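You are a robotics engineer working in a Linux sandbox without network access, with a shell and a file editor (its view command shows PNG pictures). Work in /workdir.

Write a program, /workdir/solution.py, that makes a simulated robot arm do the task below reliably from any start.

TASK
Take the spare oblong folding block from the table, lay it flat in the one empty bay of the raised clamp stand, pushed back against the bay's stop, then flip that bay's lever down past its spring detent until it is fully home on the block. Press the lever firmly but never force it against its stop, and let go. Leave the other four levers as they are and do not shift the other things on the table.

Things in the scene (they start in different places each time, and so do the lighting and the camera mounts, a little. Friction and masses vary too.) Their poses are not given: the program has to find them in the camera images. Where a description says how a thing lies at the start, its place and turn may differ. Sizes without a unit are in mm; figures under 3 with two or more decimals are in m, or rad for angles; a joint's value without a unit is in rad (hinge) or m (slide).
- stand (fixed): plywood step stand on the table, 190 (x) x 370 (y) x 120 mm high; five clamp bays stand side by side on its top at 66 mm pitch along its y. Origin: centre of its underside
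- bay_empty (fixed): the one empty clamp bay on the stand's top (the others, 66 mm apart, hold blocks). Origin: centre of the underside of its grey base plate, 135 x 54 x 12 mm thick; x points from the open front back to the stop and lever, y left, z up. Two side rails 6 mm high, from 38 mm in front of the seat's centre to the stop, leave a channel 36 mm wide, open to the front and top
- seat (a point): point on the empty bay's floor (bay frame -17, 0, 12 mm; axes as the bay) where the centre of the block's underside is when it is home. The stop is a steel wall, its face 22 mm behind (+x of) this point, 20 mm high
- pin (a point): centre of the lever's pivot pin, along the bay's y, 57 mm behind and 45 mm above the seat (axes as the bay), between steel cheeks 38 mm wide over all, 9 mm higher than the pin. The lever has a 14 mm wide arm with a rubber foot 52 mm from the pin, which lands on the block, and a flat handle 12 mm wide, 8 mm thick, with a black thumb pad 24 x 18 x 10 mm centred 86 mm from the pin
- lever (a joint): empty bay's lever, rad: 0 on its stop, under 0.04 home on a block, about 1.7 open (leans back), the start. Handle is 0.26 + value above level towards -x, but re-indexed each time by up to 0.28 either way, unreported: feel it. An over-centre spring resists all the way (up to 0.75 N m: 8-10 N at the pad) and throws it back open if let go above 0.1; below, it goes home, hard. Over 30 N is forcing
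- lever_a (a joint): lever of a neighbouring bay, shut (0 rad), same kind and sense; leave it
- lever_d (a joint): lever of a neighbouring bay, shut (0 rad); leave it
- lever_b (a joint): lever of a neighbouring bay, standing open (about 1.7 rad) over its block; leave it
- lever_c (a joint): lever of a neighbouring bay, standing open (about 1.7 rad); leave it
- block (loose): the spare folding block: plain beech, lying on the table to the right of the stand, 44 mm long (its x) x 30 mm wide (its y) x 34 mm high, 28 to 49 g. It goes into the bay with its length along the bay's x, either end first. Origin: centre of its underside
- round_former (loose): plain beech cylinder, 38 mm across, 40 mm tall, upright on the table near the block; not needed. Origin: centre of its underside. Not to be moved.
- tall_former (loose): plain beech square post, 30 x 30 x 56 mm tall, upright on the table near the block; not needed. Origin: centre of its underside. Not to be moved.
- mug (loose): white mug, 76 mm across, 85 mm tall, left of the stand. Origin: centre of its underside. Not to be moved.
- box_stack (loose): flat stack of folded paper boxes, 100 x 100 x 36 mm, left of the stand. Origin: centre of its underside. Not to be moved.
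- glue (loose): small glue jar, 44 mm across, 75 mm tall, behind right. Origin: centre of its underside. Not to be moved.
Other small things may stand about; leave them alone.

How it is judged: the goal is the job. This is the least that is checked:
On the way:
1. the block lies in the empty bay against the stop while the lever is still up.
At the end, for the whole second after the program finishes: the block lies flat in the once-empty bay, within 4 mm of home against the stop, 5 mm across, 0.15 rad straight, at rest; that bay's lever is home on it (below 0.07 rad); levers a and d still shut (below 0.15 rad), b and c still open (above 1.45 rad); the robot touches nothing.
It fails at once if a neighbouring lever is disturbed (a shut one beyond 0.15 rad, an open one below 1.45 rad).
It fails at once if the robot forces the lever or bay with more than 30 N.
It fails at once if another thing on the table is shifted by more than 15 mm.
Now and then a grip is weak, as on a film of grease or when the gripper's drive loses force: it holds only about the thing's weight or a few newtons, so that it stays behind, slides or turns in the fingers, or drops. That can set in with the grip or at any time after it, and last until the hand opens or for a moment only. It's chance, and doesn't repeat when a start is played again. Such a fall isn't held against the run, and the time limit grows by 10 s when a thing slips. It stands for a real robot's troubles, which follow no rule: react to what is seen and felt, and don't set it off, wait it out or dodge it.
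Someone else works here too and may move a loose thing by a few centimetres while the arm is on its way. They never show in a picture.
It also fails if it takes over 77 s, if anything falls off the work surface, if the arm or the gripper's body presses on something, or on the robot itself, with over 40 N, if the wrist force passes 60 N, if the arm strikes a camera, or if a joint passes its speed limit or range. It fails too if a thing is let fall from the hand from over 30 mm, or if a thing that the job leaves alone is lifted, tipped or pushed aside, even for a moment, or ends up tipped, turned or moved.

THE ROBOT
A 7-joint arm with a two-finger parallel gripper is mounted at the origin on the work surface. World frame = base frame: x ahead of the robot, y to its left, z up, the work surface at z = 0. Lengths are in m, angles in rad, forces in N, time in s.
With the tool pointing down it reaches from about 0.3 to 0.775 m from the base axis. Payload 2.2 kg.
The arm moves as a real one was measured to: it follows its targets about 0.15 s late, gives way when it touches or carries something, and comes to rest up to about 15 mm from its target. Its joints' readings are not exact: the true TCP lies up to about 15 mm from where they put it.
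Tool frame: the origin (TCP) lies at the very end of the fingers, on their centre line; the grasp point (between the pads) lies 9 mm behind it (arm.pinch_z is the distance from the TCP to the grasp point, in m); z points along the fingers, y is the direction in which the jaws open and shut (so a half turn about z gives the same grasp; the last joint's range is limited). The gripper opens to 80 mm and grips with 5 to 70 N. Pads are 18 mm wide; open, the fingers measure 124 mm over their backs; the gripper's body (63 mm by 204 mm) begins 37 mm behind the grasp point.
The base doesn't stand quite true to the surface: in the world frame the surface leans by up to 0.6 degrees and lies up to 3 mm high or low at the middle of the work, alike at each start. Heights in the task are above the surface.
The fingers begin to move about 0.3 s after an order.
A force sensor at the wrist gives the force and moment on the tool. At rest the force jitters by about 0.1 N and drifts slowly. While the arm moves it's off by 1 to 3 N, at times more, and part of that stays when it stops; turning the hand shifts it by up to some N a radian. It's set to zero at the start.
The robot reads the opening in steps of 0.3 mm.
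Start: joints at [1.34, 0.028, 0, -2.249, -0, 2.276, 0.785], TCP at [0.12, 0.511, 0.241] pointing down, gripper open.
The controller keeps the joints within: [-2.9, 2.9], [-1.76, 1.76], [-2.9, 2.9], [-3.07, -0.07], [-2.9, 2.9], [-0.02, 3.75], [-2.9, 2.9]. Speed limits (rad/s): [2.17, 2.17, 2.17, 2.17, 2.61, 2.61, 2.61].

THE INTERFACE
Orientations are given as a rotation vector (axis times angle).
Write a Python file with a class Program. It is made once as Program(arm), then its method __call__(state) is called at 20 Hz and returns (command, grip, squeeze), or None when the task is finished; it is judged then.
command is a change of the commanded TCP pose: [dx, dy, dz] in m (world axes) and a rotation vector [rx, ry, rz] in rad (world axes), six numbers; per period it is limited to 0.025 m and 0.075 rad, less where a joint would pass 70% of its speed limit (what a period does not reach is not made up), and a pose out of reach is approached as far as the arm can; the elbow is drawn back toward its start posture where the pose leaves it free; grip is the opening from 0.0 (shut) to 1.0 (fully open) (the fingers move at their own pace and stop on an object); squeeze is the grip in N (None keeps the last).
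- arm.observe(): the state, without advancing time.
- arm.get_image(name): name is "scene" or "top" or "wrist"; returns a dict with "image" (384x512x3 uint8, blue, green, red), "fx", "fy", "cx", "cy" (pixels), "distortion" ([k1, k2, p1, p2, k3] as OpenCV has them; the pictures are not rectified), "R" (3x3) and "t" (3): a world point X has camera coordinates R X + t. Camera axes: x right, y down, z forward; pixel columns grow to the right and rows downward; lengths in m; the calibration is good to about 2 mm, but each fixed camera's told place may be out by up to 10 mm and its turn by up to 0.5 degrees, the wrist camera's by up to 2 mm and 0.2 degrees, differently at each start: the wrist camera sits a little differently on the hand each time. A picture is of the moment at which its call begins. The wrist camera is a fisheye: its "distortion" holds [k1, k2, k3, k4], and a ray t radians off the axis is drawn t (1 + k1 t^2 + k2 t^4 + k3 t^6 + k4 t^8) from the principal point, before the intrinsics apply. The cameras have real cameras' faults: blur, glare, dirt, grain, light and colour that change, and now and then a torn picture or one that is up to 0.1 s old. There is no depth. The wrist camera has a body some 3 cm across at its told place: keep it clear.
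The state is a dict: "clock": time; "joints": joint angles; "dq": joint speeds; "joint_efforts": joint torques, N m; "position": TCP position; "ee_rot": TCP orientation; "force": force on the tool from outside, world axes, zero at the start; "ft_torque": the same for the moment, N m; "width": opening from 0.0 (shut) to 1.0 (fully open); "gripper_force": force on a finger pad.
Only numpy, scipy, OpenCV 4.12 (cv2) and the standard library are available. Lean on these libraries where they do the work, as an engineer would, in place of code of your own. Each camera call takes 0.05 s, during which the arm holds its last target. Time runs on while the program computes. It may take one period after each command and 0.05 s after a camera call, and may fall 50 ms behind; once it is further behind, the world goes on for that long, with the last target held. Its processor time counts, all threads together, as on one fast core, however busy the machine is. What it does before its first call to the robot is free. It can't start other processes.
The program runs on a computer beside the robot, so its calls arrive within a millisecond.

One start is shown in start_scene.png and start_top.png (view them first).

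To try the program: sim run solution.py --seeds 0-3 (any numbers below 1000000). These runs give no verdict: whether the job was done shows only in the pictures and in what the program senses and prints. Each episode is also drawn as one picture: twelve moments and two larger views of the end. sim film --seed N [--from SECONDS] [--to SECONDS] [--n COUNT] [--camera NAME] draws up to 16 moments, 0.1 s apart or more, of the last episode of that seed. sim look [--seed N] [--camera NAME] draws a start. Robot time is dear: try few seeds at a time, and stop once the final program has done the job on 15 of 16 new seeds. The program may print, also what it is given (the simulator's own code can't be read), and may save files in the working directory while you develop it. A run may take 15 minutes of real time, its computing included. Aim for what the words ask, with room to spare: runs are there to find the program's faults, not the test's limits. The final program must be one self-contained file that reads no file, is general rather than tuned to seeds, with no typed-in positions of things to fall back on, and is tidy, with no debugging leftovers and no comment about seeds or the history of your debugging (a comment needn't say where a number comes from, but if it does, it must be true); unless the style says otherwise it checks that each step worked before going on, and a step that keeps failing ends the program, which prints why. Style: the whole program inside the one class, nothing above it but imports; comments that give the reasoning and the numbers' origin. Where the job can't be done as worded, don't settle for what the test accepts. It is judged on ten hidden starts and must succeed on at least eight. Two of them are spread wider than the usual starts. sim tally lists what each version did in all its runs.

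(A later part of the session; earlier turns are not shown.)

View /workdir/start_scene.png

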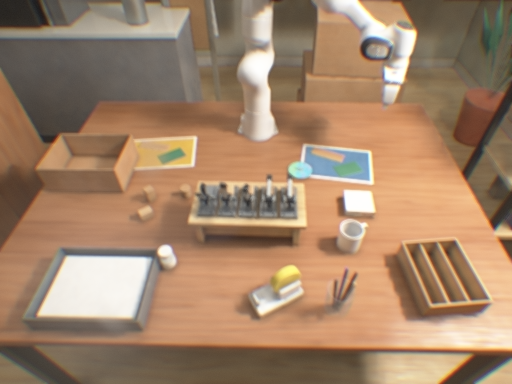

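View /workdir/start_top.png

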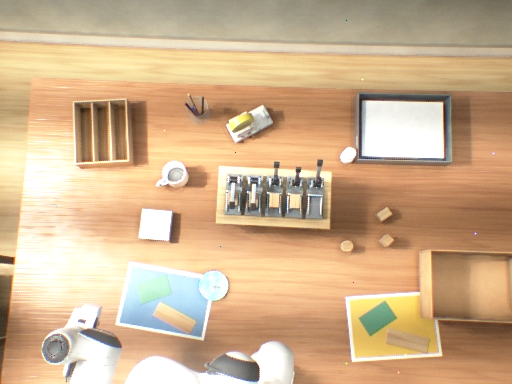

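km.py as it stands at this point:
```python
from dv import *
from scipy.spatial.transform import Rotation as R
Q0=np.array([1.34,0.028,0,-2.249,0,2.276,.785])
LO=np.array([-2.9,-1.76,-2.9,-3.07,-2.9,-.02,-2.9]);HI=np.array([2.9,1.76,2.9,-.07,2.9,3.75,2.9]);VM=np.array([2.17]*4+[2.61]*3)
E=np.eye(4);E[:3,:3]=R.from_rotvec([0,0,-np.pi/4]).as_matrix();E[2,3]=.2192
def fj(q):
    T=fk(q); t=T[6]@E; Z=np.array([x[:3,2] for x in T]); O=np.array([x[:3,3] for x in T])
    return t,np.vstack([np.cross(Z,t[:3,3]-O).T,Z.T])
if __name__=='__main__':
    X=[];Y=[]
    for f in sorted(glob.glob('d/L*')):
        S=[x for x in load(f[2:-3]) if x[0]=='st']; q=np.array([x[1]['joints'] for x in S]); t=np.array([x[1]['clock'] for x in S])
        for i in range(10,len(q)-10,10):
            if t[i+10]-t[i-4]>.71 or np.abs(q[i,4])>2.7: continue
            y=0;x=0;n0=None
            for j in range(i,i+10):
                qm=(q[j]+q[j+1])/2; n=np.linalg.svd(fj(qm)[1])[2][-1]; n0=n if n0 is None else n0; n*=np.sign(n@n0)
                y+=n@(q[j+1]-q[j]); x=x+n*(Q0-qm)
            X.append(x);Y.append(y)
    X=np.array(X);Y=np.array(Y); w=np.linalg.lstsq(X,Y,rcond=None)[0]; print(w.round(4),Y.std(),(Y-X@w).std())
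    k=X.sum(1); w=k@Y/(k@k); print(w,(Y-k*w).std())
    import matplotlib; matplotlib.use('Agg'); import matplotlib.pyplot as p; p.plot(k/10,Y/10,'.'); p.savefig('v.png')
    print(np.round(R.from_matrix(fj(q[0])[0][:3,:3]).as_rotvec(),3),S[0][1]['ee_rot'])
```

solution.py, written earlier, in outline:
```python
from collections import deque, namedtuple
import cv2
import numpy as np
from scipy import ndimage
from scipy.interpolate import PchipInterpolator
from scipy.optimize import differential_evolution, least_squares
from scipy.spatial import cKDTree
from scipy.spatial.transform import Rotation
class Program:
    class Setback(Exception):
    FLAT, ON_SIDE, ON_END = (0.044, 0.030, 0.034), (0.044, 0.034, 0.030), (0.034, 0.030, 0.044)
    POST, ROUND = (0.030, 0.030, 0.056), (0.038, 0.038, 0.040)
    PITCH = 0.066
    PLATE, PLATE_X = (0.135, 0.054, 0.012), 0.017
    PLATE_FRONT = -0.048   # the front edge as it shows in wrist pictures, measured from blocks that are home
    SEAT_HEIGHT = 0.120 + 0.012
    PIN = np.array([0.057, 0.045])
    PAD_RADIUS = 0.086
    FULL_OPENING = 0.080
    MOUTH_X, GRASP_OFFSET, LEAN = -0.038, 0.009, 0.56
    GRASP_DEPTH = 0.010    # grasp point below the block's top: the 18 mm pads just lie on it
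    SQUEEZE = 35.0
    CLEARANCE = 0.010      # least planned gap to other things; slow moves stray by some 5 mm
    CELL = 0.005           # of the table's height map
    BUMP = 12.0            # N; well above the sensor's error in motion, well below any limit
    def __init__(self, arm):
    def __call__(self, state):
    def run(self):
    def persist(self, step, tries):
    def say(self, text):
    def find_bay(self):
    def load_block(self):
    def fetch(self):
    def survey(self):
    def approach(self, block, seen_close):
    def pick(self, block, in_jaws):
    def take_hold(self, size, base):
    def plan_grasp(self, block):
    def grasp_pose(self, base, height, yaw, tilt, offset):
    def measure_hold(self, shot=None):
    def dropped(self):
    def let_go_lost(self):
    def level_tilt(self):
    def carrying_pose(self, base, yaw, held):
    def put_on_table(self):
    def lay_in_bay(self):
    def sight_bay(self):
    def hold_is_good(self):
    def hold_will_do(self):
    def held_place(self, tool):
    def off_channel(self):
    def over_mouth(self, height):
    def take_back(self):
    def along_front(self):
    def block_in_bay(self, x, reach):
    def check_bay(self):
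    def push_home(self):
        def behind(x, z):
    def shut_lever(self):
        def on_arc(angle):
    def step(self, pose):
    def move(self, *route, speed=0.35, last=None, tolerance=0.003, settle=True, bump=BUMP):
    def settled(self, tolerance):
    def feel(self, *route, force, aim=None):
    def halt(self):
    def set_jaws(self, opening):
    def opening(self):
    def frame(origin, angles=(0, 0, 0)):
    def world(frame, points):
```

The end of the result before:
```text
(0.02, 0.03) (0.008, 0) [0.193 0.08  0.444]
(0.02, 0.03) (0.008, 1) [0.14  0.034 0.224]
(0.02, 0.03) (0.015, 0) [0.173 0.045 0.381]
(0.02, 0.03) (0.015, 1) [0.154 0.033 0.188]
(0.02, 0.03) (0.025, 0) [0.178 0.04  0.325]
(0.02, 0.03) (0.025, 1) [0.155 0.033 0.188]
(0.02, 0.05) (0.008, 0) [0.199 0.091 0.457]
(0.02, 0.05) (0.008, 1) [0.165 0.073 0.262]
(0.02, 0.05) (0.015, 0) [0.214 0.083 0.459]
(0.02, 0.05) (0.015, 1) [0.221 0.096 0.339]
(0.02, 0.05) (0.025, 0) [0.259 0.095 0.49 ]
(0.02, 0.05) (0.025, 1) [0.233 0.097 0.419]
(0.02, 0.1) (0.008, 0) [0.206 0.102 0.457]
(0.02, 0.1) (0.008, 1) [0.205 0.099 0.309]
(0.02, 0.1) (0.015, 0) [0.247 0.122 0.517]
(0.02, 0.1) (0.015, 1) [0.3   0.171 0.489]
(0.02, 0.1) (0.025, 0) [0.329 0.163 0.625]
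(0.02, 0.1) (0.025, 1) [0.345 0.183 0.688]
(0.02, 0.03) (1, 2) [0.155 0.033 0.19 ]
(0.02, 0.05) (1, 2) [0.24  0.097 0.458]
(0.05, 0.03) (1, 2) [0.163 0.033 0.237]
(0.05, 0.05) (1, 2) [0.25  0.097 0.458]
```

```bash
cd /workdir && cat > mock.py <<'EOF'
from km import *
import solution, io, contextlib
from multiprocessing import Pool
MASK=np.array([0,1,1,1,1,1,0])
def err(T,t): return np.r_[T[:3,3]-t[:3,3],cv2.Rodrigues(T[:3,:3]@t[:3,:3].T)[0].ravel()]
def ik(q0,T,lam=.02):
    q=q0.copy()
    for i in range(4):
        t,J=fj(q); e=err(T,t); free=np.ones(7,bool)
        for _ in range(2):
            Jf=J*free; dq=Jf.T@np.linalg.solve(Jf@Jf.T+lam**2*np.eye(6),e)
            if i==0:
                n=np.linalg.svd(J)[2][-1]; dq+=.03*n*(n@((Q0-q)*MASK))*free.all()
            free&=~((q+dq<LO+.02)|(q+dq>HI-.02))
            if free.all(): break
        q=np.clip(q+dq,LO+.02,HI-.02)
    return q0+(q-q0)*min(1,1/np.max(np.abs(q-q0)/(VM*.7*.05)+1e-9))
class Arm:
    pinch_z=.0088
def mkM(base):
  class M(base):
    def shoot(s,*a): return {'tool':s.tool()}
    def measure_stand(s,*a,**k): pass
    def measure_hold(s,*a): return; yield
    def block_in_bay(s,*a): return s.FLAT,np.zeros(3),0.
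    def woodiness(s,*a): return 0
    def dropped(s): return False
    def run(s):
        s.trail=solution.deque([s.pose]*6,maxlen=6); s.ok=False
        try:
            s.phase='pre'; yield from s.move(s.g+[0,0,.1,0,0,0],s.g,tolerance=.02)
            s.take_hold(s.FLAT,s.g[:3]*[1,1,0]+np.r_[np.cos(s.g[3]),np.sin(s.g[3]),0]*.0043); s.t0=s.state['clock']
            s.phase='lay'; yield from s.lay_in_bay()
            s.phase='push'; yield from s.push_home()
            s.phase='lever'; yield from s.shut_lever(); s.ok=True
        except s.Setback as e: s.why=str(e)
  return M
def case(seed,base=None,trace=False):
    r=np.random.default_rng(seed); P=mkM(base or solution.Program)(Arm()); w=1.25 if seed%5==0 else 1
    P.stand=P.frame([.54+.10*w*r.uniform(-1,1),.06+.14*w*r.uniform(-1,1),.132],[0,0,.15*w*r.uniform(-1,1)]); P.slot=r.integers(-2,3); P.wood_from=.2
    while True:
        P.g=P.grasp_pose(np.array([r.uniform(.38,.6),min(r.uniform(-.43,-.2),P.stand[1,3]-.26),0]),.034,r.uniform(-3.2,3.2),.56,.009)
        if P.reachable(P.g): break
    P.pose=np.r_[.42,-.35,.3,0,0,0]; q=np.array([-.7,0,0,-2.2,0,2.2,0]); 
    for i in range(40): q=ik(q,P.frame_of(P.pose))
    qs=[q]*3; qa=q.copy(); t=0; rec=[]; P.why=''; P.phase='pre'
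    with contextlib.redirect_stdout(io.StringIO()):
      while t<80:
        T=fj(qa)[0]; b=P.local(P.bay(),T[:3,3]); F=np.zeros(3)
        if P.phase=='lay': F[2]=max(0,-P.held_place(T)[2])*2000*(abs(b[1])<.02 and b[0]>-.06)
        if P.phase=='push' and b[2]<.03 and P.pose[5]>1: F[0]=-max(0,b[0]+.032)*2000
        if P.phase=='lever' and b[0]<0: F[2]=max(0,.08-b[2])*2000
        st=dict(clock=t,joints=qa,position=T[:3,3],ee_rot=R.from_matrix(T[:3,:3]).as_rotvec(),force=F,width=.37,gripper_force=35)
        o=P(st)
        if o is None: break
        c=o[0].copy(); c[:3]*=min(1,.025/(1e-9+np.linalg.norm(c[:3]))); c[3:]*=min(1,.075/(1e-9+np.linalg.norm(c[3:])))
        Tc=fj(q)[0]; Tc[:3,3]+=c[:3]; Tc[:3,:3]=cv2.Rodrigues(c[3:])[0]@Tc[:3,:3]; q=ik(q,Tc)
        qs=qs[1:]+[q]; qa=qa+.4*(qs[0]-qa); t+=.05
        rec.append((t,P.phase,qa.copy(),b,P.pose.copy()))
    Q=np.array([x[2] for x in rec if x[1]!='pre'] or [qa]); B=P.bay()
    ref=np.array([x[4][:3] for x in rec]); dev=0
    for i,x in enumerate(rec):
        if x[1]!='pre' and x[3][2]<.11 and x[3][0]>-.09 and abs(x[3][1])<.05:
            dev=max(dev,np.linalg.norm(P.local(B,ref[max(0,i-14):i+1])-x[3],axis=1).min())
    flip=abs(qa[4])>1.6 and qa[5]>3.14
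    res=dict(seed=seed,r=np.hypot(*B[:2,3]),rel=np.arctan2(B[1,3],B[0,3])-P.heading(B),ok=P.ok,flip=flip,why=P.phase+' '+P.why,t=t-getattr(P,'t0',0),q5=np.abs(Q[:,4]).max(),q7=np.abs(Q[:,6]).max(),q1=np.abs(Q[:,0]).max(),q6=Q[:,5].max(),dev=dev)
    return (res,rec) if trace else res
def report(Rs,show=True):
    for x in sorted(Rs,key=lambda x:x['r']):
        if show and (not x['ok'] or x['flip'] or x['dev']>.008 or x['q5']>2.8 or x['q7']>2.85): print(' '.join(f'{k} {v:.3f}' if isinstance(v,float) else f'{k} {v}' for k,v in x.items()))
    print('n',len(Rs),'fail',sum(not x['ok'] for x in Rs),'flip',sum(x['flip'] for x in Rs),'q5>2',sum(x['q5']>2 for x in Rs),'q5lim',sum(x['q5']>2.8 for x in Rs),'q7lim',sum(x['q7']>2.85 for x in Rs),'dev>8',sum(x['dev']>.008 for x in Rs),'t',np.mean([x['t'] for x in Rs]).round(1))
if __name__=='__main__':
    if len(sys.argv)>2:
        res,rec=case(int(sys.argv[1]),trace=True); print(res)
        for x in rec[::int(sys.argv[2])]: print('%.1f'%x[0],x[1],(x[3]*1e3).round(),x[4][3:].round(2),x[2].round(2))
    else:
        with Pool(4) as p: report(p.map(case,range(int(sys.argv[1]))))
EOF
time OMP_NUM_THREADS=1 python mock.py 200
```

```text
seed 142 r 0.442 rel -0.008 ok True flip False why lever  t 24.700 q5 0.818 q7 2.843 q1 0.676 q6 3.468 dev 0.052
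seed 85 r 0.443 rel 0.279 ok True flip False why lever  t 24.600 q5 1.011 q7 2.873 q1 1.132 q6 3.494 dev 0.008
seed 184 r 0.451 rel 0.072 ok True flip False why lever  t 23.850 q5 0.687 q7 0.955 q1 1.154 q6 3.550 dev 0.055
seed 162 r 0.454 rel 0.070 ok False flip True why lever the hand has met something t 20.700 q5 2.880 q7 2.846 q1 2.880 q6 3.730 dev 0.208
seed 195 r 0.456 rel -0.444 ok True flip False why lever  t 24.600 q5 0.986 q7 2.876 q1 1.052 q6 3.365 dev 0.009
seed 185 r 0.467 rel -0.075 ok True flip False why lever  t 24.100 q5 1.127 q7 2.871 q1 0.502 q6 3.552 dev 0.004
seed 29 r 0.467 rel 0.271 ok True flip False why lever  t 23.850 q5 1.250 q7 1.633 q1 1.923 q6 3.588 dev 0.048
seed 25 r 0.469 rel -0.141 ok False flip True why push the arm does not reach its pose t 17.600 q5 2.733 q7 2.880 q1 2.010 q6 3.722 dev 0.065
seed 32 r 0.470 rel 0.067 ok True flip False why lever  t 23.800 q5 1.129 q7 1.754 q1 2.727 q6 3.598 dev 0.061
seed 127 r 0.473 rel 0.296 ok True flip False why lever  t 24.200 q5 2.049 q7 2.880 q1 1.652 q6 3.437 dev 0.087
seed 20 r 0.476 rel 0.102 ok True flip False why lever  t 23.450 q5 0.726 q7 1.094 q1 1.042 q6 3.527 dev 0.014
seed 65 r 0.476 rel 0.476 ok True flip False why lever  t 24.300 q5 1.686 q7 2.866 q1 0.712 q6 3.060 dev 0.059
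seed 171 r 0.479 rel 0.267 ok True flip False why lever  t 23.700 q5 0.773 q7 1.775 q1 1.386 q6 3.478 dev 0.049
seed 172 r 0.480 rel 0.071 ok True flip False why lever  t 24.650 q5 2.011 q7 1.732 q1 1.571 q6 3.567 dev 0.051
seed 12 r 0.481 rel 0.205 ok False flip True why push the arm does not reach its pose t 17.050 q5 2.880 q7 2.521 q1 2.146 q6 3.727 dev 0.016
seed 111 r 0.481 rel -0.208 ok True flip False why lever  t 24.400 q5 0.789 q7 2.714 q1 1.546 q6 3.490 dev 0.045
seed 44 r 0.481 rel -0.266 ok True flip False why lever  t 24.350 q5 1.079 q7 2.880 q1 1.394 q6 3.468 dev 0.004
seed 149 r 0.484 rel 0.344 ok True flip False why lever  t 23.750 q5 1.353 q7 2.104 q1 1.374 q6 3.423 dev 0.025
seed 75 r 0.489 rel -0.325 ok True flip False why lever  t 23.300 q5 1.880 q7 2.879 q1 1.118 q6 3.446 dev 0.080
seed 167 r 0.491 rel 0.326 ok True flip False why lever  t 23.750 q5 1.119 q7 2.121 q1 1.349 q6 3.433 dev 0.055
seed 2 r 0.492 rel -0.087 ok True flip False why lever  t 24.700 q5 1.319 q7 2.879 q1 0.541 q6 3.542 dev 0.007
seed 187 r 0.493 rel -0.099 ok True flip False why lever  t 23.850 q5 2.346 q7 1.709 q1 1.901 q6 3.529 dev 0.010
seed 30 r 0.494 rel 0.357 ok True flip False why lever  t 23.700 q5 1.844 q7 2.875 q1 0.242 q6 3.119 dev 0.065
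seed 156 r 0.498 rel -0.314 ok True flip False why lever  t 24.350 q5 1.172 q7 2.880 q1 1.322 q6 3.422 dev 0.004
seed 173 r 0.501 rel 0.462 ok True flip False why lever  t 24.800 q5 1.138 q7 2.283 q1 1.276 q6 3.310 dev 0.035
seed 70 r 0.501 rel 0.080 ok True flip False why lever  t 24.400 q5 1.144 q7 2.871 q1 2.073 q6 3.527 dev 0.013
seed 155 r 0.502 rel 0.272 ok True flip False why lever  t 24.050 q5 1.989 q7 2.878 q1 0.432 q6 3.083 dev 0.003
seed 103 r 0.503 rel 0.061 ok True flip False why lever  t 24.200 q5 1.225 q7 2.155 q1 2.160 q6 3.526 dev 0.060
seed 35 r 0.511 rel -0.202 ok True flip False why lever  t 23.200 q5 2.039 q7 2.880 q1 0.960 q6 3.148 dev 0.006
seed 90 r 0.512 rel 0.106 ok False flip True why lever the hand has met something t 18.200 q5 2.880 q7 2.832 q1 0.975 q6 3.730 dev 0.054
seed 129 r 0.515 rel 0.109 ok True flip False why lever  t 25.650 q5 1.041 q7 2.302 q1 1.898 q6 3.515 dev 0.010
seed 24 r 0.518 rel -0.214 ok True flip False why lever  t 24.500 q5 2.013 q7 2.879 q1 0.686 q6 3.129 dev 0.005
seed 60 r 0.519 rel 0.215 ok True flip False why lever  t 24.000 q5 2.070 q7 2.797 q1 0.769 q6 3.123 dev 0.084
seed 49 r 0.520 rel 0.199 ok True flip False why lever  t 23.600 q5 1.130 q7 1.971 q1 1.861 q6 3.485 dev 0.050
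seed 48 r 0.520 rel -0.091 ok True flip False why lever  t 23.500 q5 2.195 q7 1.838 q1 2.103 q6 3.517 dev 0.020
seed 67 r 0.523 rel 0.037 ok True flip False why lever  t 24.600 q5 1.335 q7 2.447 q1 2.246 q6 3.529 dev 0.039
seed 83 r 0.523 rel -0.297 ok True flip False why lever  t 24.550 q5 1.883 q7 2.858 q1 0.770 q6 3.048 dev 0.004
seed 78 r 0.526 rel 0.079 ok True flip False why lever  t 23.500 q5 2.415 q7 2.844 q1 0.598 q6 3.642 dev 0.013
seed 81 r 0.527 rel -0.163 ok True flip False why lever  t 23.200 q5 2.136 q7 2.879 q1 0.637 q6 3.176 dev 0.008
seed 39 r 0.533 rel 0.119 ok True flip False why lever  t 24.200 q5 1.051 q7 1.770 q1 2.224 q6 3.501 dev 0.010
seed 88 r 0.535 rel 0.427 ok True flip False why lever  t 24.950 q5 1.643 q7 2.832 q1 0.840 q6 2.959 dev 0.015
seed 130 r 0.536 rel -0.092 ok True flip False why lever  t 24.050 q5 2.193 q7 2.880 q1 0.985 q6 3.233 dev 0.004
seed 33 r 0.537 rel -0.097 ok True flip False why lever  t 24.100 q5 2.182 q7 2.880 q1 0.890 q6 3.224 dev 0.005
seed 38 r 0.537 rel -0.085 ok True flip False why lever  t 23.500 q5 2.201 q7 2.880 q1 0.878 q6 3.245 dev 0.004
seed 189 r 0.539 rel 0.059 ok True flip False why lever  t 25.350 q5 1.252 q7 2.877 q1 2.309 q6 3.516 dev 0.022
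seed 116 r 0.544 rel 0.439 ok True flip False why lever  t 24.250 q5 1.607 q7 2.847 q1 0.647 q6 3.182 dev 0.020
seed 151 r 0.544 rel -0.146 ok True flip False why lever  t 23.050 q5 2.098 q7 2.879 q1 1.053 q6 3.324 dev 0.004
seed 165 r 0.546 rel -0.183 ok True flip False why lever  t 24.900 q5 2.034 q7 2.865 q1 0.409 q6 3.132 dev 0.004
seed 160 r 0.548 rel -0.020 ok True flip False why lever  t 24.000 q5 2.309 q7 2.615 q1 1.063 q6 3.416 dev 0.028
seed 61 r 0.550 rel 0.325 ok True flip False why lever  t 23.850 q5 1.118 q7 2.104 q1 1.699 q6 3.381 dev 0.017
seed 193 r 0.550 rel -0.198 ok True flip False why lever  t 23.150 q5 2.110 q7 2.832 q1 0.574 q6 3.118 dev 0.013
seed 16 r 0.555 rel 0.195 ok True flip False why lever  t 24.550 q5 1.975 q7 2.880 q1 0.519 q6 3.131 dev 0.003
seed 58 r 0.558 rel 0.507 ok True flip False why lever  t 23.950 q5 1.494 q7 2.677 q1 0.519 q6 3.094 dev 0.019
seed 145 r 0.558 rel -0.059 ok True flip False why lever  t 25.400 q5 2.005 q7 2.724 q1 1.895 q6 3.471 dev 0.023
seed 109 r 0.561 rel 0.086 ok True flip False why lever  t 24.900 q5 2.147 q7 2.878 q1 0.450 q6 3.206 dev 0.010
seed 92 r 0.563 rel -0.060 ok True flip False why lever  t 23.500 q5 2.184 q7 2.854 q1 0.962 q6 3.295 dev 0.005
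seed 89 r 0.564 rel -0.062 ok True flip False why lever  t 24.200 q5 2.180 q7 2.857 q1 0.730 q6 3.321 dev 0.005
seed 186 r 0.566 rel 0.181 ok True flip False why lever  t 24.500 q5 1.949 q7 2.871 q1 0.392 q6 3.121 dev 0.004
seed 107 r 0.570 rel -0.022 ok True flip False why lever  t 24.000 q5 0.901 q7 0.900 q1 1.143 q6 3.458 dev 0.016
seed 121 r 0.570 rel 0.141 ok True flip False why lever  t 23.900 q5 1.052 q7 1.680 q1 2.223 q6 3.625 dev 0.008
seed 62 r 0.571 rel 0.027 ok True flip False why lever  t 23.850 q5 2.266 q7 1.740 q1 0.593 q6 3.411 dev 0.009
seed 0 r 0.572 rel -0.094 ok True flip False why lever  t 24.000 q5 1.295 q7 1.241 q1 2.341 q6 3.444 dev 0.023
seed 148 r 0.572 rel -0.057 ok True flip False why lever  t 25.350 q5 1.089 q7 2.104 q1 1.965 q6 3.451 dev 0.022
seed 91 r 0.573 rel 0.468 ok True flip False why lever  t 24.350 q5 1.508 q7 2.863 q1 0.670 q6 2.950 dev 0.014
seed 128 r 0.575 rel -0.119 ok True flip False why lever  t 23.850 q5 0.899 q7 1.021 q1 2.164 q6 3.454 dev 0.023
seed 43 r 0.577 rel -0.089 ok True flip False why lever  t 24.850 q5 1.133 q7 1.726 q1 2.243 q6 3.438 dev 0.022
seed 192 r 0.579 rel 0.303 ok True flip False why lever  t 24.050 q5 1.704 q7 2.683 q1 0.264 q6 3.035 dev 0.016
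seed 99 r 0.580 rel 0.367 ok True flip False why lever  t 24.400 q5 1.613 q7 2.870 q1 0.480 q6 2.992 dev 0.014
seed 199 r 0.582 rel 0.283 ok True flip False why lever  t 24.100 q5 1.722 q7 2.870 q1 0.416 q6 3.064 dev 0.005
seed 114 r 0.587 rel -0.049 ok True flip False why lever  t 23.950 q5 0.805 q7 1.079 q1 2.026 q6 3.566 dev 0.019
seed 47 r 0.587 rel 0.009 ok True flip False why lever  t 25.050 q5 2.152 q7 2.740 q1 0.804 q6 3.396 dev 0.010
seed 95 r 0.587 rel 0.459 ok True flip False why lever  t 24.450 q5 1.476 q7 2.879 q1 0.481 q6 2.941 dev 0.004
seed 86 r 0.591 rel -0.314 ok True flip False why lever  t 23.850 q5 1.644 q7 2.649 q1 0.493 q6 3.671 dev 0.020
seed 15 r 0.594 rel 0.236 ok True flip False why lever  t 24.150 q5 1.744 q7 2.482 q1 0.973 q6 3.075 dev 0.012
seed 166 r 0.596 rel -0.228 ok True flip False why lever  t 23.050 q5 0.969 q7 1.009 q1 2.144 q6 3.433 dev 0.019
seed 178 r 0.596 rel 0.036 ok True flip False why lever  t 25.000 q5 1.479 q7 2.003 q1 0.852 q6 3.475 dev 0.009
seed 104 r 0.597 rel 0.055 ok True flip False why lever  t 24.400 q5 1.376 q7 1.748 q1 0.836 q6 3.465 dev 0.009
seed 108 r 0.597 rel 0.057 ok True flip False why lever  t 23.700 q5 2.044 q7 1.847 q1 1.051 q6 3.371 dev 0.009
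seed 115 r 0.598 rel 0.145 ok True flip False why lever  t 23.850 q5 1.851 q7 2.477 q1 1.153 q6 3.135 dev 0.018
seed 146 r 0.601 rel 0.066 ok True flip False why lever  t 23.900 q5 2.106 q7 2.880 q1 2.832 q6 3.420 dev 0.015
seed 21 r 0.601 rel -0.023 ok True flip False why lever  t 23.750 q5 1.526 q7 2.236 q1 0.678 q6 3.640 dev 0.015
seed 68 r 0.604 rel 0.448 ok True flip False why lever  t 25.150 q5 1.444 q7 2.880 q1 0.661 q6 2.950 dev 0.006
seed 163 r 0.606 rel -0.140 ok True flip False why lever  t 24.150 q5 0.810 q7 1.451 q1 2.029 q6 3.650 dev 0.015
seed 144 r 0.608 rel -0.154 ok True flip False why lever  t 24.950 q5 0.658 q7 2.879 q1 2.107 q6 3.379 dev 0.013
seed 17 r 0.609 rel 0.034 ok True flip False why lever  t 24.050 q5 2.374 q7 2.161 q1 0.485 q6 3.394 dev 0.041
seed 80 r 0.609 rel -0.005 ok True flip False why lever  t 23.850 q5 0.593 q7 1.369 q1 1.026 q6 3.403 dev 0.009
seed 23 r 0.609 rel 0.386 ok True flip False why lever  t 24.700 q5 1.490 q7 2.877 q1 0.453 q6 2.999 dev 0.007
seed 180 r 0.610 rel 0.404 ok True flip False why lever  t 24.350 q5 2.130 q7 2.880 q1 2.303 q6 3.246 dev 0.009
seed 84 r 0.611 rel 0.211 ok True flip False why lever  t 23.800 q5 1.698 q7 2.406 q1 0.883 q6 3.106 dev 0.016
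seed 14 r 0.612 rel -0.134 ok True flip False why lever  t 24.050 q5 1.474 q7 1.733 q1 2.630 q6 3.378 dev 0.008
seed 98 r 0.612 rel 0.173 ok True flip False why lever  t 23.750 q5 2.113 q7 2.880 q1 2.289 q6 3.124 dev 0.008
seed 124 r 0.616 rel -0.126 ok True flip False why lever  t 24.800 q5 1.474 q7 2.880 q1 2.561 q6 3.376 dev 0.008
seed 141 r 0.620 rel 0.477 ok True flip False why lever  t 23.750 q5 1.350 q7 2.467 q1 0.557 q6 3.575 dev 0.013
seed 159 r 0.622 rel 0.281 ok True flip False why lever  t 24.000 q5 1.559 q7 2.372 q1 0.616 q6 3.205 dev 0.011
seed 50 r 0.623 rel 0.161 ok True flip False why lever  t 24.250 q5 1.694 q7 2.841 q1 0.390 q6 3.184 dev 0.016
seed 137 r 0.624 rel -0.196 ok True flip False why lever  t 23.350 q5 1.108 q7 1.403 q1 1.673 q6 3.343 dev 0.010
seed 153 r 0.631 rel 0.232 ok True flip False why lever  t 23.600 q5 2.262 q7 2.880 q1 1.389 q6 3.110 dev 0.027
seed 96 r 0.638 rel 0.401 ok True flip False why lever  t 24.750 q5 1.366 q7 2.872 q1 0.670 q6 3.002 dev 0.006
seed 158 r 0.640 rel 0.084 ok True flip False why lever  t 23.750 q5 1.342 q7 2.808 q1 0.575 q6 3.354 dev 0.013
seed 170 r 0.640 rel 0.110 ok True flip False why lever  t 23.700 q5 0.826 q7 1.768 q1 0.930 q6 3.346 dev 0.027
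seed 1 r 0.641 rel 0.625 ok True flip False why lever  t 25.100 q5 0.926 q7 2.086 q1 2.203 q6 3.047 dev 0.011
seed 197 r 0.642 rel 0.130 ok True flip False why lever  t 25.150 q5 1.383 q7 2.880 q1 0.677 q6 3.312 dev 0.007
seed 37 r 0.643 rel 0.506 ok True flip False why lever  t 24.550 q5 1.258 q7 2.851 q1 0.638 q6 2.926 dev 0.011
seed 106 r 0.644 rel 0.108 ok True flip False why lever  t 23.950 q5 1.161 q7 1.991 q1 0.799 q6 3.336 dev 0.009
seed 191 r 0.650 rel 0.340 ok True flip False why lever  t 23.900 q5 1.340 q7 2.857 q1 0.497 q6 3.071 dev 0.017
seed 105 r 0.656 rel 0.622 ok True flip False why lever  t 25.200 q5 1.260 q7 2.488 q1 0.797 q6 2.832 dev 0.030
seed 31 r 0.656 rel -0.350 ok True flip False why lever  t 23.700 q5 2.105 q7 2.880 q1 1.900 q6 3.218 dev 0.007
seed 5 r 0.659 rel 0.357 ok True flip False why lever  t 24.550 q5 2.519 q7 2.637 q1 0.647 q6 3.120 dev 0.051
seed 13 r 0.667 rel 0.358 ok True flip False why lever  t 23.750 q5 1.438 q7 2.311 q1 0.742 q6 3.046 dev 0.024
seed 76 r 0.678 rel 0.449 ok True flip False why lever  t 23.900 q5 1.259 q7 2.308 q1 1.030 q6 2.972 dev 0.017
seed 55 r 0.680 rel 0.491 ok True flip False why lever  t 24.050 q5 1.194 q7 2.289 q1 0.850 q6 2.942 dev 0.030
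seed 118 r 0.708 rel 0.526 ok False flip False why lever the arm does not reach its pose t 20.350 q5 1.114 q7 2.229 q1 1.050 q6 2.906 dev 0.038
seed 82 r 0.713 rel 0.505 ok True flip False why lever  t 25.350 q5 0.920 q7 2.875 q1 0.821 q6 2.956 dev 0.011
n 200 fail 5 flip 4 q5>2 42 q5lim 3 q7lim 46 dev>8 86 t 24.0

real	0m36.028s
user	2m14.569s
sys	0m0.168s
```

```bash
cd /workdir && for s in 184 90 65; do OMP_NUM_THREADS=1 python mock.py $s 7 | grep -v ' pre ' | cut -c1-130| head -62; done
```

```text
{'seed': 184, 'r': np.float64(0.45133330855778203), 'rel': np.float64(0.0719029250623362), 'ok': True, 'flip': np.False_, 'why': '
2.5 lay [  57. -466. -114.] [-0.69  0.56  0.  ] [-0.47  0.78 -0.1  -2.05  0.08  3.38  0.87]
2.8 lay [  57. -466.  -70.] [-0.69  0.56  0.  ] [-0.45  0.65 -0.13 -2.11  0.08  3.31  0.87]
3.2 lay [  57. -466.   -4.] [-0.68  0.56  0.  ] [-0.41  0.5  -0.17 -2.16  0.07  3.2   0.88]
3.5 lay [  35. -448.   37.] [-0.34  0.47  0.  ] [-0.65  0.32  0.06 -2.29  0.06  3.13  0.69]
3.9 lay [ -14. -400.   59.] [0.05 0.34 0.  ] [-1.11  0.12  0.55 -2.48  0.37  3.02  0.18]
4.2 lay [ -65. -313.   70.] [0.11 0.25 0.  ] [-1.08 -0.18  0.66 -2.69  0.68  2.85 -0.11]
4.6 lay [ -72. -185.   68.] [0.11 0.17 0.  ] [-0.85 -0.43  0.78 -2.85  0.68  2.74  0.22]
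4.9 lay [-72. -71.  63.] [0.11 0.16 0.  ] [-0.66 -0.52  0.88 -2.88  0.62  2.67  0.55]
5.3 lay [-77. -37.  58.] [0.11 0.26 0.  ] [-0.49 -0.49  0.78 -2.92  0.59  2.73  0.58]
5.6 lay [-59. -25.  48.] [0.11 0.45 0.  ] [-0.34 -0.31  0.68 -2.94  0.61  3.05  0.55]
6.0 lay [-28. -24.  37.] [0.11 0.56 0.  ] [-0.01 -0.09  0.31 -2.94  0.48  3.4   0.61]
6.3 lay [-28. -15.  35.] [0.11 0.56 0.  ] [ 0.07 -0.09  0.22 -2.98  0.3   3.46  0.7 ]
6.7 lay [-44.   2.  39.] [0.11 0.56 0.  ] [ 0.1  -0.15  0.2  -3.02  0.23  3.43  0.72]
7.0 lay [-44.   2.  39.] [0.11 0.56 0.  ] [ 0.09 -0.14  0.21 -3.01  0.24  3.43  0.72]
7.4 lay [-42.   0.  29.] [0.11 0.56 0.  ] [ 0.09 -0.09  0.2  -3.01  0.24  3.48  0.72]
7.7 lay [-42.  -0.  22.] [0.11 0.56 0.  ] [ 0.1  -0.06  0.19 -3.    0.24  3.51  0.72]
8.1 lay [-42.   0.  17.] [0.11 0.56 0.  ] [ 0.11 -0.03  0.17 -3.    0.24  3.53  0.72]
8.4 lay [-42.   0.  12.] [0.11 0.56 0.  ] [ 0.13 -0.01  0.16 -3.    0.23  3.55  0.72]
8.8 lay [-42.   0.  13.] [0.11 0.56 0.  ] [ 0.14 -0.02  0.14 -3.    0.23  3.55  0.72]
9.1 push [-42.   0.  15.] [0.11 0.56 0.  ] [ 0.16 -0.03  0.13 -3.    0.24  3.53  0.71]
9.5 push [-42.   0.  40.] [0.11 0.56 0.  ] [ 0.14 -0.17  0.17 -3.01  0.32  3.4   0.66]
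9.9 push [-42.   0.  59.] [0.11 0.55 0.07] [ 0.1  -0.24  0.22 -3.01  0.32  3.33  0.66]
10.2 push [-47.   0.  62.] [0.11 0.49 0.52] [ 0.05 -0.29  0.22 -3.02  0.18  3.25  0.51]
10.6 push [-59.   0.  64.] [0.11 0.42 1.02] [ 0.1  -0.36  0.11 -3.03 -0.04  3.12  0.16]
10.9 push [-71.   0.  65.] [0.11 0.37 1.38] [ 0.18 -0.41 -0.01 -3.02 -0.19  3.   -0.19]
11.3 push [-78.  -0.  65.] [0.11 0.34 1.56] [ 0.24 -0.44 -0.09 -3.01 -0.24  2.92 -0.45]
11.6 push [-80.  -0.  64.] [0.11 0.32 1.57] [ 0.26 -0.43 -0.1  -3.   -0.23  2.89 -0.54]
12.0 push [-80.  -0.  44.] [0.11 0.31 1.57] [ 0.23 -0.34 -0.07 -3.   -0.23  2.98 -0.54]
12.3 push [-80.  -0.  19.] [0.11 0.31 1.57] [ 0.17 -0.24 -0.02 -3.01 -0.24  3.07 -0.52]
12.7 push [-80.   0.  13.] [0.11 0.33 1.57] [ 0.15 -0.22  0.01 -3.01 -0.23  3.1  -0.52]
13.0 push [-71.  -0.  13.] [0.11 0.38 1.57] [ 0.03 -0.18  0.11 -2.99 -0.26  3.17 -0.49]
13.4 push [-57.  -0.  14.] [0.11 0.44 1.57] [-0.22 -0.14  0.37 -2.98 -0.23  3.27 -0.5 ]
13.7 push [-45.   0.  14.] [0.11 0.47 1.57] [-0.4  -0.1   0.6  -2.97 -0.07  3.35 -0.62]
14.1 push [-38.   0.  14.] [0.11 0.5  1.57] [-0.43 -0.07  0.67 -2.96  0.08  3.39 -0.73]
14.4 push [-33.  -0.  14.] [0.11 0.52 1.57] [-0.41 -0.04  0.68 -2.95  0.19  3.43 -0.82]
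14.8 push [-28.  -0.  14.] [0.11 0.52 1.57] [-0.35 -0.02  0.63 -2.94  0.25  3.46 -0.87]
15.1 push [-36.  -0.  15.] [0.11 0.5  1.57] [-0.28 -0.06  0.54 -2.97  0.16  3.43 -0.8 ]
15.5 push [-54.  -0.  26.] [0.11 0.45 1.57] [-0.09 -0.19  0.3  -3.02 -0.04  3.31 -0.64]
15.8 push [-61.  -0.  64.] [0.11 0.42 1.56] [ 0.11 -0.39  0.1  -3.01 -0.06  3.06 -0.64]
16.2 push [-62.  -0.  89.] [0.11 0.4  1.38] [ 0.14 -0.48  0.08 -2.98 -0.02  2.91 -0.59]
16.5 push [-60.  -0. 108.] [0.11 0.37 1.02] [ 0.11 -0.52  0.12 -2.94  0.06  2.8  -0.37]
16.9 push [-55.  -0. 122.] [0.11 0.36 0.5 ] [ 0.04 -0.54  0.2  -2.9   0.16  2.73  0.01]
17.2 push [-46.   0. 130.] [0.11 0.35 0.06] [-0.04 -0.53  0.29 -2.86  0.24  2.69  0.45]
17.6 push [-40.   0. 131.] [0.11 0.35 0.  ] [-0.06 -0.51  0.31 -2.84  0.25  2.69  0.69]
17.9 lever [-40.   0. 130.] [0.11 0.35 0.  ] [-0.04 -0.51  0.28 -2.84  0.22  2.69  0.74]
18.3 lever [-37.   0. 139.] [0.11 0.31 0.  ] [-0.02 -0.51  0.25 -2.8   0.18  2.63  0.75]
18.6 lever [-10.   0. 170.] [0.11 0.2  0.  ] [-0.03 -0.42  0.22 -2.62  0.12  2.46  0.78]
19.0 lever [ 68.   1. 174.] [0.11 0.03 0.  ] [-0.04 -0.08  0.22 -2.23  0.02  2.25  0.84]
19.3 lever [142.   0. 166.] [0.11 0.   0.  ] [-0.02  0.16  0.2  -1.93 -0.04  2.09  0.87]
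19.7 lever [149.  -0. 141.] [0.11 0.   0.  ] [ 0.    0.21  0.18 -1.94 -0.04  2.14  0.87]
20.0 lever [149.  -0. 110.] [0.11 0.   0.  ] [ 0.02  0.24  0.15 -1.97 -0.05  2.2   0.87]
20.4 lever [148.  -0. 104.] [0.11 0.   0.  ] [ 0.04  0.24  0.14 -1.98 -0.04  2.22  0.87]
20.7 lever [136.   0. 104.] [0.11 0.   0.  ] [ 0.05  0.2   0.12 -2.03 -0.03  2.23  0.86]
21.1 lever [118.   0. 113.] [0.11 0.   0.  ] [ 0.06  0.14  0.11 -2.09 -0.02  2.23  0.86]
21.4 lever [100.   0. 123.] [0.11 0.   0.  ] [ 0.07  0.07  0.1  -2.15 -0.01  2.22  0.85]
21.8 lever [ 80.   0. 130.] [0.11 0.   0.  ] [ 0.08  0.01  0.09 -2.21 -0.    2.22  0.85]
22.1 lever [ 59.   0. 131.] [0.11 0.04 0.  ] [ 0.09 -0.05  0.08 -2.29  0.01  2.23  0.85]
22.5 lever [ 38.   0. 128.] [0.11 0.21 0.  ] [ 0.1  -0.16  0.08 -2.46  0.01  2.42  0.85]
22.8 lever [ 19.  -0. 120.] [0.11 0.37 0.  ] [ 0.11 -0.26  0.08 -2.65 -0.01  2.69  0.87]
23.2 lever [  4.  -0. 110.] [0.11 0.49 0.  ] [ 0.1  -0.3   0.09 -2.8  -0.03  2.93  0.9 ]
23.5 lever [ -4.  -0. 102.] [0.11 0.56 0.  ] [ 0.05 -0.3   0.13 -2.88 -0.07  3.12  0.94]
{'seed': 90, 'r': np.float64(0.511800750121942), 'rel': np.float64(0.1059641816261343), 'ok': False, 'flip': np.True_, 'why': 'lev
3.2 lay [  20. -463. -113.] [1.28 0.56 0.  ] [-0.94  0.97  0.22 -1.4   0.35  2.04 -1.49]
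3.5 lay [  20. -463.  -69.] [1.28 0.56 0.  ] [-0.95  0.87  0.23 -1.43  0.35  1.99 -1.47]
3.9 lay [  20. -463.   -2.] [1.27 0.56 0.  ] [-0.97  0.76  0.24 -1.45  0.35  1.9  -1.43]
4.2 lay [   9. -447.   36.] [0.91 0.48 0.  ] [-0.97  0.56  0.24 -1.69  0.42  2.03 -1.33]
4.6 lay [ -36. -380.   62.] [0.37 0.37 0.  ] [-0.92  0.19  0.24 -2.21  0.58  2.38 -1.03]
4.9 lay [ -93. -276.   79.] [0.02 0.3  0.  ] [-0.8  -0.19  0.32 -2.64  0.64  2.64 -0.47]
5.3 lay [-116. -173.   83.] [0.01 0.3  0.  ] [-0.64 -0.39  0.45 -2.83  0.67  2.7  -0.08]
5.6 lay [-117.  -54.   79.] [0.01 0.3  0.  ] [-0.44 -0.46  0.61 -2.89  0.69  2.75  0.25]
6.0 lay [-116.   -8.   71.] [0.01 0.35 0.  ] [-0.35 -0.41  0.63 -2.9   0.63  2.83  0.41]
6.3 lay [-90.  -3.  58.] [0.01 0.49 0.  ] [-0.31 -0.23  0.59 -2.87  0.57  3.09  0.46]
6.7 lay [-51.  -3.  43.] [0.01 0.56 0.  ] [-0.24 -0.02  0.5  -2.81  0.5   3.35  0.47]
7.0 lay [-40.  -2.  39.] [0.01 0.56 0.  ] [-0.15  0.03  0.44 -2.78  0.62  3.41  0.4 ]
7.4 lay [-42.  -0.  39.] [0.01 0.56 0.  ] [-0.04  0.03  0.37 -2.76  0.79  3.4   0.29]
7.7 lay [-43.   0.  35.] [0.01 0.56 0.  ] [-0.01  0.04  0.33 -2.78  0.7   3.42  0.36]
8.1 lay [-42.  -0.  26.] [0.01 0.56 0.  ] [ 0.01  0.07  0.29 -2.79  0.6   3.44  0.45]
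8.4 lay [-42.  -0.  21.] [0.01 0.56 0.  ] [ 0.03  0.09  0.25 -2.79  0.54  3.46  0.49]
8.8 lay [-42.  -0.  15.] [0.01 0.56 0.  ] [ 0.06  0.1   0.21 -2.79  0.5   3.48  0.53]
9.1 lay [-42.  -0.  13.] [0.01 0.56 0.  ] [ 0.1   0.11  0.17 -2.79  0.47  3.48  0.55]
9.5 push [-42.  -0.  14.] [0.01 0.56 0.  ] [ 0.13  0.11  0.13 -2.8   0.46  3.48  0.56]
9.9 push [-42.  -0.  23.] [0.01 0.56 0.  ] [ 0.2   0.06  0.08 -2.79  0.55  3.44  0.49]
10.2 push [-41.  -2.  48.] [0.01 0.56 0.  ] [ 0.3   0.    0.07 -2.71  1.09  3.36  0.02]
10.6 push [-44.  -1.  55.] [0.01 0.56 0.22] [ 0.32 -0.    0.08 -2.66  1.35  3.35 -0.3 ]
10.9 push [-54.  -1.  56.] [0.01 0.56 0.76] [ 0.3  -0.04  0.11 -2.7   1.33  3.35 -0.67]
11.3 push [-66.  -1.  57.] [0.01 0.56 1.21] [ 0.19 -0.08  0.22 -2.77  1.21  3.35 -1.04]
11.6 push [-76.  -1.  59.] [0.01 0.56 1.49] [ 0.03 -0.12  0.38 -2.83  1.04  3.33 -1.26]
12.0 push [-80.  -1.  62.] [0.01 0.56 1.57] [-0.09 -0.17  0.47 -2.87  0.88  3.31 -1.29]
12.3 push [-80.  -0.  58.] [0.01 0.56 1.57] [-0.02 -0.13  0.38 -2.89  0.74  3.35 -1.21]
12.7 push [-80.  -0.  29.] [0.01 0.56 1.57] [ 0.09 -0.01  0.21 -2.91  0.49  3.47 -1.01]
13.0 push [-80.   0.  14.] [0.01 0.56 1.57] [ 0.11  0.03  0.18 -2.91  0.42  3.52 -0.95]
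13.4 push [-78.   0.  13.] [0.01 0.56 1.57] [ 0.13  0.04  0.15 -2.9   0.42  3.52 -0.94]
13.7 push [-65.   0.  14.] [0.01 0.56 1.57] [ 0.15  0.07  0.12 -2.86  0.43  3.5  -0.97]
14.1 push [-51.   0.  14.] [0.01 0.56 1.57] [ 0.18  0.09  0.09 -2.82  0.44  3.48 -0.98]
14.4 push [-41.  -0.  14.] [0.01 0.56 1.57] [ 0.2   0.11  0.05 -2.79  0.43  3.47 -0.99]
14.8 push [-36.  -0.  14.] [0.01 0.56 1.57] [ 0.23  0.11  0.03 -2.78  0.43  3.47 -0.99]
15.1 push [-31.  -0.  14.] [0.01 0.56 1.57] [ 0.25  0.12  0.   -2.76  0.42  3.46 -0.98]
15.5 push [-29.  -0.  14.] [0.01 0.56 1.57] [ 0.27  0.12 -0.02 -2.76  0.41  3.46 -0.97]
15.8 push [-46.   0.  17.] [0.01 0.56 1.57] [ 0.3   0.07 -0.03 -2.82  0.43  3.47 -0.98]
16.2 push [-57.  -2.  42.] [0.01 0.56 1.57] [ 0.33 -0.03  0.03 -2.8   0.85  3.39 -1.33]
16.5 push [-59.  -6.  58.] [0.01 0.55 1.47] [ 0.18 -0.04  0.24 -2.68  1.49  3.35 -1.9 ]
16.9 push [-61.  -9.  63.] [0.01 0.51 1.18] [ 0.22 -0.01  0.15 -2.51  2.13  3.38 -2.49]
17.2 push [-60.  -9.  80.] [0.01 0.45 0.72] [ 0.19  0.01  0.07 -2.33  2.69  3.49 -2.83]
17.6 push [-52.  -6.  98.] [0.01 0.37 0.19] [-0.02  0.06  0.24 -2.2   2.87  3.63 -2.56]
17.9 push [-44.  -4. 104.] [0.01 0.35 0.  ] [-0.24  0.12  0.45 -2.12  2.88  3.72 -2.17]
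18.3 push [-46.  -3. 107.] [0.01 0.35 0.  ] [-0.45  0.13  0.66 -2.12  2.88  3.73 -1.98]
18.6 push [-48.  -1. 110.] [0.01 0.35 0.  ] [-0.51  0.12  0.73 -2.12  2.88  3.73 -1.95]
19.0 push [-47.  -2. 110.] [0.01 0.35 0.  ] [-0.48  0.12  0.7  -2.12  2.88  3.73 -1.97]
19.3 push [-47.  -2. 110.] [0.01 0.35 0.  ] [-0.48  0.12  0.69 -2.12  2.88  3.73 -1.97]
19.7 push [-47.  -2. 110.] [0.01 0.35 0.  ] [-0.48  0.12  0.7  -2.12  2.88  3.73 -1.97]
20.0 lever [-48.  -2. 109.] [0.01 0.33 0.  ] [-0.48  0.12  0.7  -2.12  2.88  3.73 -1.97]
20.4 lever [-46.  -6.  96.] [0.01 0.24 0.  ] [-0.38  0.17  0.58 -2.1   2.88  3.73 -1.99]
20.7 lever [-28. -11.  41.] [0.01 0.25 0.  ] [-0.18  0.32  0.36 -2.04  2.85  3.68 -1.98]
21.1 lever [-35. -11.  53.] [0.01 0.25 0.  ] [-0.21  0.27  0.4  -2.06  2.87  3.72 -1.99]
{'seed': 65, 'r': np.float64(0.47625605304229984), 'rel': np.float64(0.47622405953627134), 'ok': True, 'flip': np.False_, 'why': '
3.5 lay [ 177. -479. -110.] [-1.42  0.56  0.  ] [-0.    0.77 -0.44 -1.92 -0.71  2.83  2.57]
3.9 lay [ 177. -479.  -59.] [-1.42  0.56  0.  ] [ 0.    0.63 -0.44 -1.98 -0.68  2.75  2.49]
4.2 lay [ 177. -479.    5.] [-1.38  0.55  0.  ] [-0.    0.5  -0.42 -2.   -0.66  2.66  2.41]
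4.6 lay [ 144. -476.   39.] [-1.    0.47  0.  ] [-0.06  0.3  -0.41 -2.21 -0.72  2.77  2.21]
4.9 lay [  59. -460.   60.] [-0.45  0.35  0.  ] [-0.21  0.04 -0.35 -2.53 -0.58  2.94  1.63]
5.3 lay [ -14. -439.   72.] [-0.08  0.27  0.  ] [-0.2  -0.22 -0.41 -2.77 -0.34  2.92  1.01]
5.6 lay [ -64. -393.   77.] [-0.05  0.26  0.  ] [-0.22 -0.42 -0.34 -2.92 -0.32  2.84  0.86]
6.0 lay [ -69. -274.   77.] [-0.05  0.27  0.  ] [-0.14 -0.55 -0.01 -3.03 -0.25  2.79  1.18]
6.3 lay [ -71. -117.   74.] [-0.05  0.29  0.  ] [ 0.01 -0.47  0.37 -2.95 -0.18  2.75  1.62]
6.7 lay [-70. -22.  69.] [-0.05  0.33  0.  ] [ 0.01 -0.35  0.55 -2.83 -0.26  2.74  1.87]
7.0 lay [-63.  -9.  60.] [-0.05  0.44  0.  ] [-0.08 -0.3   0.62 -2.83 -0.44  2.86  1.98]
7.4 lay [-33.  -6.  46.] [-0.05  0.55  0.  ] [-0.54 -0.21  0.96 -2.74 -0.99  2.98  2.41]
7.7 lay [-18.  -4.  36.] [-0.05  0.57  0.  ] [-0.7  -0.14  1.09 -2.67 -1.38  2.97  2.71]
8.1 lay [-39.   1.  38.] [-0.05  0.57  0.  ] [-0.58 -0.19  0.97 -2.72 -1.39  3.05  2.62]
8.4 lay [-46.   3.  39.] [-0.05  0.57  0.  ] [-0.5  -0.19  0.89 -2.73 -1.37  3.05  2.59]
8.8 lay [-44.   2.  33.] [-0.05  0.57  0.  ] [-0.45 -0.13  0.85 -2.7  -1.49  3.    2.7 ]
9.1 lay [-43.   2.  25.] [-0.05  0.57  0.  ] [-0.38 -0.08  0.77 -2.69 -1.58  2.96  2.78]
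9.5 lay [-43.   2.  19.] [-0.05  0.57  0.  ] [-0.3  -0.05  0.7  -2.68 -1.63  2.94  2.82]
9.9 lay [-43.   2.  14.] [-0.05  0.57  0.  ] [-0.23 -0.03  0.63 -2.67 -1.68  2.92  2.86]
10.2 lay [-43.   2.  13.] [-0.05  0.57  0.  ] [-0.17 -0.03  0.57 -2.67 -1.68  2.92  2.86]
10.6 push [-43.   2.  13.] [-0.05  0.57  0.  ] [-0.11 -0.03  0.51 -2.67 -1.68  2.92  2.86]
10.9 push [-43.   2.  25.] [-0.05  0.57  0.  ] [-0.05 -0.09  0.45 -2.7  -1.54  2.94  2.72]
11.3 push [-43.   2.  54.] [-0.05  0.57  0.  ] [ 0.01 -0.19  0.39 -2.75 -1.28  2.96  2.48]
11.6 push [-45.   2.  62.] [-0.05  0.57  0.29] [ 0.06 -0.21  0.35 -2.76 -1.22  2.96  2.32]
12.0 push [-54.   1.  63.] [-0.05  0.56  0.83] [ 0.14 -0.25  0.29 -2.8  -1.2   2.95  1.86]
12.3 push [-67.   1.  65.] [-0.05  0.56  1.26] [ 0.22 -0.28  0.23 -2.83 -1.18  2.93  1.36]
12.7 push [-76.   0.  65.] [-0.05  0.56  1.52] [ 0.27 -0.3   0.19 -2.85 -1.17  2.92  1.  ]
13.0 push [-80.   0.  65.] [-0.05  0.56  1.57] [ 0.29 -0.31  0.18 -2.86 -1.17  2.91  0.83]
13.4 push [-80.   0.  54.] [-0.05  0.56  1.57] [ 0.24 -0.26  0.22 -2.84 -1.31  2.93  0.96]
13.7 push [-80.   0.  25.] [-0.05  0.56  1.57] [ 0.21 -0.14  0.23 -2.78 -1.58  2.92  1.22]
14.1 push [-80.  -0.  13.] [-0.05  0.56  1.57] [ 0.23 -0.11  0.21 -2.77 -1.65  2.91  1.3 ]
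14.4 push [-75.   0.  13.] [-0.05  0.56  1.57] [ 0.25 -0.09  0.18 -2.75 -1.66  2.91  1.3 ]
14.8 push [-61.   0.  14.] [-0.05  0.56  1.57] [ 0.26 -0.06  0.15 -2.71 -1.66  2.91  1.28]
15.1 push [-47.  -0.  14.] [-0.05  0.56  1.57] [ 0.27 -0.04  0.13 -2.68 -1.66  2.91  1.26]
15.5 push [-39.  -0.  14.] [-0.05  0.56  1.57] [ 0.27 -0.02  0.11 -2.66 -1.66  2.92  1.25]
15.8 push [-34.  -0.  14.] [-0.05  0.56  1.57] [ 0.28 -0.01  0.1  -2.65 -1.65  2.92  1.24]
16.2 push [-29.   0.  14.] [-0.05  0.56  1.57] [ 0.29  0.    0.08 -2.64 -1.65  2.92  1.23]
16.5 push [-32.   0.  14.] [-0.05  0.56  1.57] [ 0.3  -0.01  0.08 -2.65 -1.65  2.92  1.24]
16.9 push [-51.   0.  21.] [-0.05  0.56  1.57] [ 0.32 -0.09  0.08 -2.72 -1.58  2.91  1.19]
17.2 push [-61.   0.  60.] [-0.05  0.56  1.56] [ 0.37 -0.26  0.06 -2.81 -1.23  2.89  0.86]
17.6 push [-62.  -0.  88.] [-0.05  0.54  1.41] [ 0.42 -0.34  0.04 -2.83 -1.    2.85  0.71]
17.9 push [-61.  -0. 107.] [-0.05  0.49  1.06] [ 0.45 -0.4   0.03 -2.83 -0.78  2.79  0.77]
18.3 push [-56.  -0. 122.] [-0.05  0.42  0.56] [ 0.45 -0.41  0.06 -2.8  -0.55  2.73  1.  ]
18.6 push [-47.  -0. 129.] [-0.05  0.36  0.09] [ 0.41 -0.4   0.1  -2.75 -0.36  2.67  1.33]
19.0 push [-41.   0. 131.] [-0.05  0.35  0.  ] [ 0.37 -0.38  0.13 -2.72 -0.28  2.64  1.54]
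19.3 lever [-40.   0. 130.] [-0.05  0.35  0.  ] [ 0.37 -0.37  0.13 -2.72 -0.27  2.63  1.57]
19.7 lever [-38.  -0. 136.] [-0.05  0.32  0.  ] [ 0.38 -0.38  0.12 -2.69 -0.25  2.59  1.54]
20.0 lever [-16.   0. 167.] [-0.05  0.22  0.  ] [ 0.41 -0.34  0.06 -2.55 -0.18  2.44  1.43]
20.4 lever [ 53.   0. 174.] [-0.05  0.05  0.  ] [ 0.4  -0.08 -0.01 -2.23 -0.07  2.27  1.27]
20.7 lever [138.   0. 168.] [-0.05  0.    0.  ] [ 0.36  0.19 -0.04 -1.88  0.    2.08  1.15]
21.1 lever [149.  -0. 146.] [-0.05  0.    0.  ] [ 0.35  0.23 -0.04 -1.88  0.01  2.11  1.14]
21.4 lever [149.  -0. 113.] [-0.05  0.    0.  ] [ 0.35  0.27 -0.03 -1.92  0.01  2.18  1.14]
21.8 lever [148.  -0. 104.] [-0.05  0.    0.  ] [ 0.34  0.27 -0.03 -1.93  0.01  2.2   1.14]
22.1 lever [139.   0. 104.] [-0.05  0.    0.  ] [ 0.35  0.24 -0.02 -1.97  0.01  2.21  1.15]
22.5 lever [121.   0. 111.] [-0.05  0.    0.  ] [ 0.35  0.19 -0.02 -2.03  0.    2.22  1.17]
22.8 lever [103.   0. 122.] [-0.05  0.    0.  ] [ 0.36  0.12 -0.01 -2.08  0.    2.21  1.18]
23.2 lever [ 83.   0. 129.] [-0.05  0.    0.  ] [ 0.37  0.06 -0.   -2.14  0.    2.21  1.19]
23.5 lever [ 62.   0. 131.] [-0.05  0.01  0.  ] [ 0.37  0.01  0.   -2.21 -0.    2.22  1.21]
23.9 lever [ 41.  -0. 128.] [-0.05  0.19  0.  ] [ 0.38 -0.08  0.02 -2.35 -0.06  2.36  1.28]
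24.2 lever [ 22.  -0. 122.] [-0.05  0.35  0.  ] [ 0.37 -0.17  0.06 -2.53 -0.22  2.59  1.44]
24.6 lever [  6.  -0. 112.] [-0.05  0.48  0.  ] [ 0.29 -0.22  0.14 -2.65 -0.47  2.78  1.68]
```

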